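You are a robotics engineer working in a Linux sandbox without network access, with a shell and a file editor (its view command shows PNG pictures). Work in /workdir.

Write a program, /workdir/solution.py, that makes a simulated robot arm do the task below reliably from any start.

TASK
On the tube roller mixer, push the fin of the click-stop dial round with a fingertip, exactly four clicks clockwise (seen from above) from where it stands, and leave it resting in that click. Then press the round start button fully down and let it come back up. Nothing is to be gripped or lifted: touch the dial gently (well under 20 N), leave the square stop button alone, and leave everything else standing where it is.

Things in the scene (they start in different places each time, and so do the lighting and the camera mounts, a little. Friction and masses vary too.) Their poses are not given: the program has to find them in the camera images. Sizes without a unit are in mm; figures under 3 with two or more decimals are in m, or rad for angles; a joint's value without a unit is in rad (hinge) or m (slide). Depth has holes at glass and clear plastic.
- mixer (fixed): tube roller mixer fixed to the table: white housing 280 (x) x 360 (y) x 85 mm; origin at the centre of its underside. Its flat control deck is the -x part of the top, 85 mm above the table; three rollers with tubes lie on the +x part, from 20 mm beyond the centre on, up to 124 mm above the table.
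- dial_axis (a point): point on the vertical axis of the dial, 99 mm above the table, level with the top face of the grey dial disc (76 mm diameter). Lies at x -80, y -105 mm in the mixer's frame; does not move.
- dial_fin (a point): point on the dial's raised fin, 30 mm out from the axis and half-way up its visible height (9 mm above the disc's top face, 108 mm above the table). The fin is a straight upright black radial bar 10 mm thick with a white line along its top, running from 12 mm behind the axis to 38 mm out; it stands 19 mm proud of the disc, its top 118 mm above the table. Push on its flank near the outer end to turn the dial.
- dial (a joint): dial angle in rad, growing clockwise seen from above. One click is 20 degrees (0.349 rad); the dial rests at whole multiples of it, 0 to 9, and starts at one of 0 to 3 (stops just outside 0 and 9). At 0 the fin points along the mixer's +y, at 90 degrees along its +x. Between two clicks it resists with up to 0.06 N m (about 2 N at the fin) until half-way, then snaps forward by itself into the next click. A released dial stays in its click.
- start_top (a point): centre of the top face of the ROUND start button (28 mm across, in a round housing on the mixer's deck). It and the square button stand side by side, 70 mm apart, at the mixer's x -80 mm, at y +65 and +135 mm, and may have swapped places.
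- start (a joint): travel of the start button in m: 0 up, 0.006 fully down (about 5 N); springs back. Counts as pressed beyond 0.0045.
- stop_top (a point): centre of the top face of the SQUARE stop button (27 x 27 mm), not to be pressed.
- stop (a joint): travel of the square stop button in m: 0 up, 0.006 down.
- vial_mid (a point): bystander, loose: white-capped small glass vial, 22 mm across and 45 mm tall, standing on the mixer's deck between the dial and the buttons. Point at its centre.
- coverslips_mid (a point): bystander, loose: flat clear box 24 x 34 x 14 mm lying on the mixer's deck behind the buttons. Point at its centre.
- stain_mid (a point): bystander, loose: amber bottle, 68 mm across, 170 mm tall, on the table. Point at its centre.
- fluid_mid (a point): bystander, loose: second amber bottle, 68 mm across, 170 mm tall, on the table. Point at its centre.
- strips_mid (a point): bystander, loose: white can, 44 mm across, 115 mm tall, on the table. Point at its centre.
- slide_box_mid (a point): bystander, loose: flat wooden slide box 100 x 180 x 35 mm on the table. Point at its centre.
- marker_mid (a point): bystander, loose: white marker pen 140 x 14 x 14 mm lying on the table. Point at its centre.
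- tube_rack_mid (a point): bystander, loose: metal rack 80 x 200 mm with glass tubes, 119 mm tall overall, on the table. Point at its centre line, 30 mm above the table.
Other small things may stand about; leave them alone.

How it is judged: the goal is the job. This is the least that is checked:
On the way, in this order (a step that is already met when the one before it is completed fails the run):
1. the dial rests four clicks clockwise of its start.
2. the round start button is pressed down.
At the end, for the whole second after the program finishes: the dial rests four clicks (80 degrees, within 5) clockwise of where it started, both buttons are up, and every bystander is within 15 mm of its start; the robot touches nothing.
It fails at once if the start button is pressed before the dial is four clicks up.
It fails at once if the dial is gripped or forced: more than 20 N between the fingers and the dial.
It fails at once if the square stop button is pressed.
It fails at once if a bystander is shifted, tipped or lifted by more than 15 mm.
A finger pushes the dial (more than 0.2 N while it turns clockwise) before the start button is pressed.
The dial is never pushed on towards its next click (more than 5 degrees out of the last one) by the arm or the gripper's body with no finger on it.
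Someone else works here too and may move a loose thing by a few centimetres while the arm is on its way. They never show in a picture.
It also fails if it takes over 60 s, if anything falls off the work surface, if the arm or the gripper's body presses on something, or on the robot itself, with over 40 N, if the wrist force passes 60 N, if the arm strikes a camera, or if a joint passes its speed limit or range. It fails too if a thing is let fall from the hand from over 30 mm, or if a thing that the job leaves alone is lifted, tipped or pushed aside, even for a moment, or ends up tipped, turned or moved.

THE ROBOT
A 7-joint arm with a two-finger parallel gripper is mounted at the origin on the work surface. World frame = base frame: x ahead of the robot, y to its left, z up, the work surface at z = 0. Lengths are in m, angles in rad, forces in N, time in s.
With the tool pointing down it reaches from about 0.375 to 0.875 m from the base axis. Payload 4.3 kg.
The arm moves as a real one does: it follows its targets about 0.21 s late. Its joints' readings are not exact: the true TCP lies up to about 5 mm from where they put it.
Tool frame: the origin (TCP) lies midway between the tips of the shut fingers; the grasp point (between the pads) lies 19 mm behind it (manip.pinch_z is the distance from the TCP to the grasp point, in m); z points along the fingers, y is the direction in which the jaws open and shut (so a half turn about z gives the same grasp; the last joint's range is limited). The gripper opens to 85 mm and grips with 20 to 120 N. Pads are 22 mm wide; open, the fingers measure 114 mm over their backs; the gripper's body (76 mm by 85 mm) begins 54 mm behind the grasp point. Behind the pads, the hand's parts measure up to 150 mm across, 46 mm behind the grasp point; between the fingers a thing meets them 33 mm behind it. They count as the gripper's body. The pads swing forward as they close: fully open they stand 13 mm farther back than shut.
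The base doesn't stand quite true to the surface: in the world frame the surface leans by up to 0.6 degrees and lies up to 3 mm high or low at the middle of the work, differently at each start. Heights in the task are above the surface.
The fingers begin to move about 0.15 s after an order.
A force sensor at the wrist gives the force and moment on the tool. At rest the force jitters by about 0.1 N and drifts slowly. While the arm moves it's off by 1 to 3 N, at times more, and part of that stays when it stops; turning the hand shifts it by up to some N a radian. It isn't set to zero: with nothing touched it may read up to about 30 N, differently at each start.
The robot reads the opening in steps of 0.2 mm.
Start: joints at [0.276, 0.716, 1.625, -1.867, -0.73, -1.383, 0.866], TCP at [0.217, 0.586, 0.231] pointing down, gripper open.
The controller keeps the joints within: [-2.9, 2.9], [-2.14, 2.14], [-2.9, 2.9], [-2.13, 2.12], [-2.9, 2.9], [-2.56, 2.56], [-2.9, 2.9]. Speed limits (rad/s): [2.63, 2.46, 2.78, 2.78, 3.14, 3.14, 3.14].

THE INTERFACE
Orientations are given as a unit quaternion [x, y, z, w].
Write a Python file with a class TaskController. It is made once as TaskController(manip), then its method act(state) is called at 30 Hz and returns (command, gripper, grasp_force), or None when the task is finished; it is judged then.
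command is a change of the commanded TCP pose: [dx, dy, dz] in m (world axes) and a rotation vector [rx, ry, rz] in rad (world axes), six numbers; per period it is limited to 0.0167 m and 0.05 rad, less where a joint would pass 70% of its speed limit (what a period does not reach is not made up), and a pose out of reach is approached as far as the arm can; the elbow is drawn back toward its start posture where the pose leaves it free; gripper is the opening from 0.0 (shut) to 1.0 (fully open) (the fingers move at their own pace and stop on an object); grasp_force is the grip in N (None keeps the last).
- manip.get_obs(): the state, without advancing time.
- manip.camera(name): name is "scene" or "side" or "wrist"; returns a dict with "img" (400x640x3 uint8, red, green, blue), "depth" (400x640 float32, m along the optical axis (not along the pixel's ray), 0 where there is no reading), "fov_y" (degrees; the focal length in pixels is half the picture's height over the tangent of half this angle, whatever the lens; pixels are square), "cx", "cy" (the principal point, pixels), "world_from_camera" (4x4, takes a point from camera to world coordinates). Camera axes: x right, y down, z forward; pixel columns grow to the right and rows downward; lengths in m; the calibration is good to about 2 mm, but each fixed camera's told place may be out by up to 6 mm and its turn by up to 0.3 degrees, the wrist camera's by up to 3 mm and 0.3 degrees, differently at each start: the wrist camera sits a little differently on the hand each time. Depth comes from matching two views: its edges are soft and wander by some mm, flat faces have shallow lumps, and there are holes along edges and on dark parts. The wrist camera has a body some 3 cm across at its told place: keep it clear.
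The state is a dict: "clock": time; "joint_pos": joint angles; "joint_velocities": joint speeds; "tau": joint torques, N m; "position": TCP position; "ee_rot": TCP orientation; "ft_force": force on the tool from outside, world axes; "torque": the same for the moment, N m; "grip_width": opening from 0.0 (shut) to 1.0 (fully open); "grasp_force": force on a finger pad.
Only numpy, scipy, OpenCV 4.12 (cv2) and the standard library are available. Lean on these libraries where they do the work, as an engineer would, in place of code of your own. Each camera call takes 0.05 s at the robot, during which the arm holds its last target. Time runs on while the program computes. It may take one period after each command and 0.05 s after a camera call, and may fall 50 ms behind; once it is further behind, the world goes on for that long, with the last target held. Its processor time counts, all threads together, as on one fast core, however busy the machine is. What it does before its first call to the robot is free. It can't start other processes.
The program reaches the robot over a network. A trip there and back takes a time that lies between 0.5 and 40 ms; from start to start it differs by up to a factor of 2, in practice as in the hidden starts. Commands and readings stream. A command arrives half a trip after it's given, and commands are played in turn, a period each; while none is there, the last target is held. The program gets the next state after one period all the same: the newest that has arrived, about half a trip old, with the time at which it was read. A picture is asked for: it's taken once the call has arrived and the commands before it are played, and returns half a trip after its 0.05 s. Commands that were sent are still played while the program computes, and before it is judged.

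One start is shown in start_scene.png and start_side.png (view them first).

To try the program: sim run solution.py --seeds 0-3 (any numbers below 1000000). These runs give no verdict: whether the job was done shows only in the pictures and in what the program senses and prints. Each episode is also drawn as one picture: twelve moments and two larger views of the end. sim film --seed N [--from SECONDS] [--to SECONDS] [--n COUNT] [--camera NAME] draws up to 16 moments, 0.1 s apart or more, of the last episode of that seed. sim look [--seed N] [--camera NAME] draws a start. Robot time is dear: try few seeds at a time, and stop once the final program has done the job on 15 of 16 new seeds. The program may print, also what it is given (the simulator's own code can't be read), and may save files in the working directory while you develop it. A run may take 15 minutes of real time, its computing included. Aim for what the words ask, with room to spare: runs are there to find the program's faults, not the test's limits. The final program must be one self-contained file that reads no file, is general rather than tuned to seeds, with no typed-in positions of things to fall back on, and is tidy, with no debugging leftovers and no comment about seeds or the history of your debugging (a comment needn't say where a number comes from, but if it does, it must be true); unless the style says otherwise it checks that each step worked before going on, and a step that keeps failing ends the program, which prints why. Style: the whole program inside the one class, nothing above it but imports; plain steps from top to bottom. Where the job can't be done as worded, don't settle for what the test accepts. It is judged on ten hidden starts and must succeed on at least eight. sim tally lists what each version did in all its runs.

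View /workdir/start_scene.png

View /workdir/start_side.png

```bash
cd /workdir; ls -la; sim --help; sim run --help; sim look --help; sim film --help; nproc; python3 -V
```

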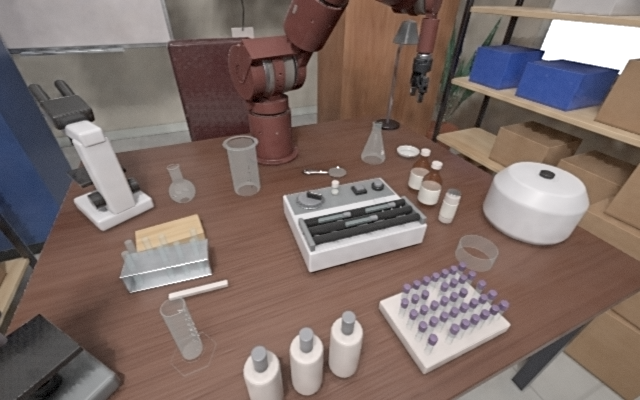

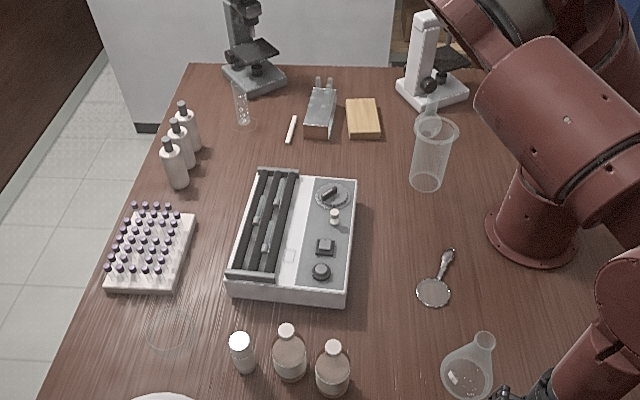

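```text
total 752
drwxr-xr-x  3 agent agent   4096 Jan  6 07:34 .
drwxr-xr-x 23 root  root    4096 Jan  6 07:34 ..
drwxr-xr-x  2 agent agent   4096 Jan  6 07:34 pics
-rw-r--r--  1 agent agent 356291 Jan  1  1970 start_scene.png
-rw-r--r--  1 agent agent 397633 Jan  1  1970 start_side.png
usage: sim [-h] {run,look,film,tally} ...

positional arguments:
  {run,look,film,tally}

options:
  -h, --help            show this help message and exit
usage: sim run [-h] [--seeds SEEDS] [--film] program

positional arguments:
  program

options:
  -h, --help     show this help message and exit
  --seeds SEEDS
  --film
usage: sim look [-h] [--seed SEED] [--camera CAMERA]

options:
  -h, --help       show this help message and exit
  --seed SEED
  --camera CAMERA
usage: sim film [-h] [--seed SEED] [--from START] [--to STOP] [--n N]
                [--camera CAMERA]

options:
  -h, --help       show this help message and exit
  --seed SEED
  --from START
  --to STOP
  --n N
  --camera CAMERA
4
Python 3.13.15
```

```bash
cd /workdir; for s in 1 2 3; do sim look --seed $s; done; sim look --seed 1 --camera wrist; ls pics; python3 -c "import cv2, scipy, numpy; print(cv2.__version__, scipy.__version__, numpy.__version__)"; python3 -c "import matplotlib; print(matplotlib.__version__)"
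```

```bash
cd /workdir; mkdir -p data; cat > probe0.py <<'E'
import numpy as np, pickle, time
class TaskController:
    def __init__(s, manip):
        s.m=manip
        print([a for a in dir(manip) if not a.startswith('_')], manip.pinch_z)
    def act(s, st):
        print(st)
        d={n:s.m.camera(n) for n in ('scene','side','wrist')}
        d['st']=st
        for n in ('scene','side','wrist'):
            print(n,{k:v for k,v in d[n].items() if k not in('img','depth')})
        pickle.dump(d,open('data/p0_%d.pkl'%(time.time()*1000),'wb'))
        return None
E
sim run probe0.py --seeds 0-3; ls data
```

```text
picture: /workdir/pics/look_1.png
picture: /workdir/pics/look_2.png
picture: /workdir/pics/look_3.png
picture: /workdir/pics/look_4.png
look_1.png
look_2.png
look_3.png
look_4.png
4.12.0 1.16.1 2.3.5
Traceback (most recent call last):
  File "<string>", line 1, in <module>
    import matplotlib; print(matplotlib.__version__)
    ^^^^^^^^^^^^^^^^^
ModuleNotFoundError: No module named 'matplotlib'
```

```text
seed 0: ran (1.47 s)
  peaks (forces smoothed over 0.04 s; joint_speed as a share of its limit): {'wrist_N': 0.03, 'joint_speed': 0.0}
  printed:
    ['MotionError', 'camera', 'get_obs', 'pinch_z'] 0.0187
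    {'clock': 0.0, 'joint_pos': array([ 0.27560098,  0.71621592,  1.62431962, -1.8670808 , -0.72986116,
           -1.38330795,  0.86590536]), 'joint_velocities': array([-0.00115639, -0.0004405 , -0.0013843 , -0.00019113,  0.00042597,
            0.00261603,  0.0001322 ]), 'tau': array([-4.04532544e-01, -8.75314547e+01,  2.08169715e+01,  2.92658473e+01,
           -1.67674017e+00,  1.29075151e-02,  8.79758826e-03]), 'position': array([0.21649117, 0.58607771, 0.23090842]), 'ee_rot': array([ 8.20503940e-01,  5.71640739e-01, -3.75856150e-04,  8.94312744e-05]), 'ft_force': array([  3.51729114,   6.70507171, -11.22747592]), 'torque': array([ 0.15826498, -0.20996131, -0.07832885]), 'grasp_force': 0.0, 'grip_width': 1.0002810304449647}
    scene {'fov_y': 67.96659265786, 'cx': 320.8808706277177, 'cy': 201.39092077581427, 'world_from_camera': array([[ 0.39050329,  0.59327651, -0.70393904,  1.21057393],
           [ 0.92055458, -0.24392199,  0.30509233, -0.30166051],
           [ 0.0092979 , -0.76715386, -0.64139574,  0.67714533],
           [ 0.        ,  0.        ,  0.        ,  1.        ]])}
    side {'fov_y': 46.093933573161976, 'cx': 317.6833623100812, 'cy': 203.9167886851332, 'world_from_camera': array([[-0.99598184, -0.07359899,  0.05102314,  0.51406966],
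           [-0.08830306,  0.71212989, -0.69647225,  0.80609228],
           [ 0.01492455, -0.69817921, -0.71576745,  0.95301488],
           [ 0.        ,  0.        ,  0.        ,  1.        ]])}
    wrist {'fov_y': 62.127466282986646, 'cx': 316.82837624003554, 'cy': 202.53908792303955, 'world_from_camera': array([[ 9.38069226e-01, -3.27268606e-01, -1.13672278e-01,
             2.43531523e-01],
           [-3.46446541e-01, -8.87043572e-01, -3.05169616e-01,
             6.66973222e-01],
           [-9.59829116e-04,  3.25651594e-01, -9.45489354e-01,
             3.73792885e-01],
           [ 0.00000000e+00,  0.00000000e+00,  0.00000000e+00,
             1.00000000e+00]])}
seed 1: ran (1.46 s)
  peaks (forces smoothed over 0.04 s; joint_speed as a share of its limit): {'wrist_N': 0.03, 'joint_speed': 0.0}
  printed:
    ['MotionError', 'camera', 'get_obs', 'pinch_z'] 0.0187
    {'clock': 0.0, 'joint_pos': array([ 0.27560776,  0.71621203,  1.62431706, -1.86708695, -0.72985934,
           -1.38329938,  0.86589837]), 'joint_velocities': array([-1.01289561e-03, -9.23268022e-05,  1.31098445e-03,  9.04686441e-04,
            6.54769565e-04,  1.05280455e-03,  6.22241566e-04]), 'tau': array([-7.88280581e-01, -1.13964713e+02,  2.61643266e+01,  2.95581469e+01,
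           -1.70388752e+00,  1.96709002e-02,  8.76931754e-03]), 'position': array([0.21648576, 0.5860786 , 0.23090726]), 'ee_rot': array([ 8.20499500e-01,  5.71647112e-01, -3.75374833e-04,  8.87515795e-05]), 'ft_force': array([ 0.98325636, -6.43147017, -2.89621766]), 'torque': array([-0.06648456,  0.01313827, -0.07379836]), 'grasp_force': 0.0, 'grip_width': 1.0002810304449647}
    scene {'fov_y': 67.96659265786, 'cx': 320.8808706277177, 'cy': 201.39092077581427, 'world_from_camera': array([[ 0.42236752,  0.55285276, -0.71830321,  1.21850047],
           [ 0.90641515, -0.25397952,  0.3374996 , -0.31895373],
           [ 0.00415329, -0.79362978, -0.60838682,  0.63240598],
           [ 0.        ,  0.        ,  0.        ,  1.        ]])}
    side {'fov_y': 46.093933573161976, 'cx': 317.6833623100812, 'cy': 203.9167886851332, 'world_from_camera': array([[-0.99853819, -0.03382591,  0.04215797,  0.52142369],
           [-0.05364723,  0.71536892, -0.6966845 ,  0.82623902],
           [-0.00659252, -0.69792773, -0.71613785,  0.95993409],
           [ 0.        ,  0.        ,  0.        ,  1.        ]])}
    wrist {'fov_y': 62.127466282986646, 'cx': 316.82837624003554, 'cy': 202.53908792303955, 'world_from_camera': array([[ 9.38071649e-01, -3.27264376e-01, -1.13664464e-01,
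             2.43528807e-01],
           [-3.46439996e-01, -8.87046068e-01, -3.05169793e-01,
             6.66972907e-01],
           [-9.54414614e-04,  3.25649047e-01, -9.45490236e-01,
             3.73795682e-01],
           [ 0.00000000e+00,  0.00000000e+00,  0.00000000e+00,
             1.00000000e+00]])}
seed 2: ran (1.47 s)
  peaks (forces smoothed over 0.04 s; joint_speed as a share of its limit): {'wrist_N': 0.04, 'joint_speed': 0.0}
  printed:
    ['MotionError', 'camera', 'get_obs', 'pinch_z'] 0.0187
    {'clock': 0.0, 'joint_pos': array([ 0.27560796,  0.71621914,  1.62431646, -1.86708064, -0.72986384,
           -1.38329657,  0.86590082]), 'joint_velocities': array([ 7.38442553e-04,  3.89095464e-04,  7.78303044e-04, -9.36286131e-04,
            5.95934170e-04, -1.22605257e-04,  6.23550787e-05]), 'tau': array([-3.63425135e-01, -1.15228530e+02,  2.08497361e+01,  2.37238463e+01,
           -1.66588904e+00,  1.09630509e-02, -1.52145391e-03]), 'position': array([0.21648666, 0.58608252, 0.23090665]), 'ee_rot': array([ 8.20501217e-01,  5.71644649e-01, -3.75846828e-04,  8.42923369e-05]), 'ft_force': array([-0.26347193, -2.41845447, -9.64558305]), 'torque': array([ 0.08494124,  0.13739694, -0.03853327]), 'grasp_force': 0.0, 'grip_width': 1.0002810304449647}
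    scene {'fov_y': 67.96659265786, 'cx': 320.8808706277177, 'cy': 201.39092077581427, 'world_from_camera': array([[ 0.37991717,  0.58750949, -0.71448971,  1.22859601],
           [ 0.92496119, -0.25002884,  0.28623831, -0.29631762],
           [-0.01047532, -0.7696221 , -0.63841373,  0.66057543],
           [ 0.        ,  0.        ,  0.        ,  1.        ]])}
    side {'fov_y': 46.093933573161976, 'cx': 317.6833623100812, 'cy': 203.9167886851332, 'world_from_camera': array([[-9.95361368e-01, -6.89708846e-02,  6.70728265e-02,
             5.08017011e-01],
           [-9.62047070e-02,  7.18152259e-01, -6.89203879e-01,
             8.22814660e-01],
           [-6.33500665e-04, -6.92459638e-01, -7.21456339e-01,
             9.87069544e-01],
           [ 0.00000000e+00,  0.00000000e+00,  0.00000000e+00,
             1.00000000e+00]])}
    wrist {'fov_y': 62.127466282986646, 'cx': 316.82837624003554, 'cy': 202.53908792303955, 'world_from_camera': array([[ 9.38068779e-01, -3.27269741e-01, -1.13672702e-01,
             2.43530244e-01],
           [-3.46447753e-01, -8.87043138e-01, -3.05169503e-01,
             6.66974327e-01],
           [-9.59845646e-04,  3.25651635e-01, -9.45489340e-01,
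             3.73791035e-01],
           [ 0.00000000e+00,  0.00000000e+00,  0.00000000e+00,
             1.00000000e+00]])}
seed 3: ran (1.47 s)
  peaks (forces smoothed over 0.04 s; joint_speed as a share of its limit): {'wrist_N': 0.03, 'joint_speed': 0.0}
  printed:
    ['MotionError', 'camera', 'get_obs', 'pinch_z'] 0.0187
    {'clock': 0.0, 'joint_pos': array([ 0.27559516,  0.71622227,  1.62431047, -1.86708014, -0.72985627,
           -1.38330214,  0.86590182]), 'joint_velocities': array([ 1.39256863e-04,  6.90638505e-04, -2.90737401e-04, -4.52224576e-04,
           -2.48083917e-06, -6.09849285e-04,  6.91545606e-05]), 'tau': array([ 6.57622775e-01, -1.15943111e+02,  2.67172968e+01,  2.36467963e+01,
           -1.64953806e+00,  4.49878212e-02,  1.07311002e-02]), 'position': array([0.21649478, 0.58607496, 0.23090358]), 'ee_rot': array([ 8.20506947e-01,  5.71636419e-01, -3.81889892e-04,  8.78647797e-05]), 'ft_force': array([3.17678845, 0.01952114, 0.35975058]), 'torque': array([-0.00027963, -0.04626593, -0.02915378]), 'grasp_force': 0.0, 'grip_width': 1.0002810304449647}
    scene {'fov_y': 67.96659265786, 'cx': 320.8808706277177, 'cy': 201.39092077581427, 'world_from_camera': array([[ 3.90150127e-01,  5.93904978e-01, -7.03604829e-01,
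             1.22238985e+00],
           [ 9.20750813e-01, -2.50904732e-01,  2.98772078e-01,
            -3.09083535e-01],
           [ 9.04443233e-04, -7.64410683e-01, -6.44729005e-01,
             6.66524697e-01],
           [ 0.00000000e+00,  0.00000000e+00,  0.00000000e+00,
             1.00000000e+00]])}
    side {'fov_y': 46.093933573161976, 'cx': 317.6833623100812, 'cy': 203.9167886851332, 'world_from_camera': array([[-0.99649091, -0.05552617,  0.06263149,  0.48406032],
           [-0.0836323 ,  0.69083054, -0.71816349,  0.83251512],
           [-0.00339088, -0.72088141, -0.69305014,  0.94572971],
           [ 0.        ,  0.        ,  0.        ,  1.        ]])}
    wrist {'fov_y': 62.127466282986646, 'cx': 316.82837624003554, 'cy': 202.53908792303955, 'world_from_camera': array([[ 9.38064529e-01, -3.27279807e-01, -1.13678793e-01,
             2.43539346e-01],
           [-3.46459257e-01, -8.87038127e-01, -3.05171009e-01,
             6.66970424e-01],
           [-9.61114854e-04,  3.25655169e-01, -9.45488121e-01,
             3.73791374e-01],
           [ 0.00000000e+00,  0.00000000e+00,  0.00000000e+00,
             1.00000000e+00]])}
4 run
p0_1799220910754.pkl
p0_1799220910767.pkl
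p0_1799220910805.pkl
p0_1799220911544.pkl
```

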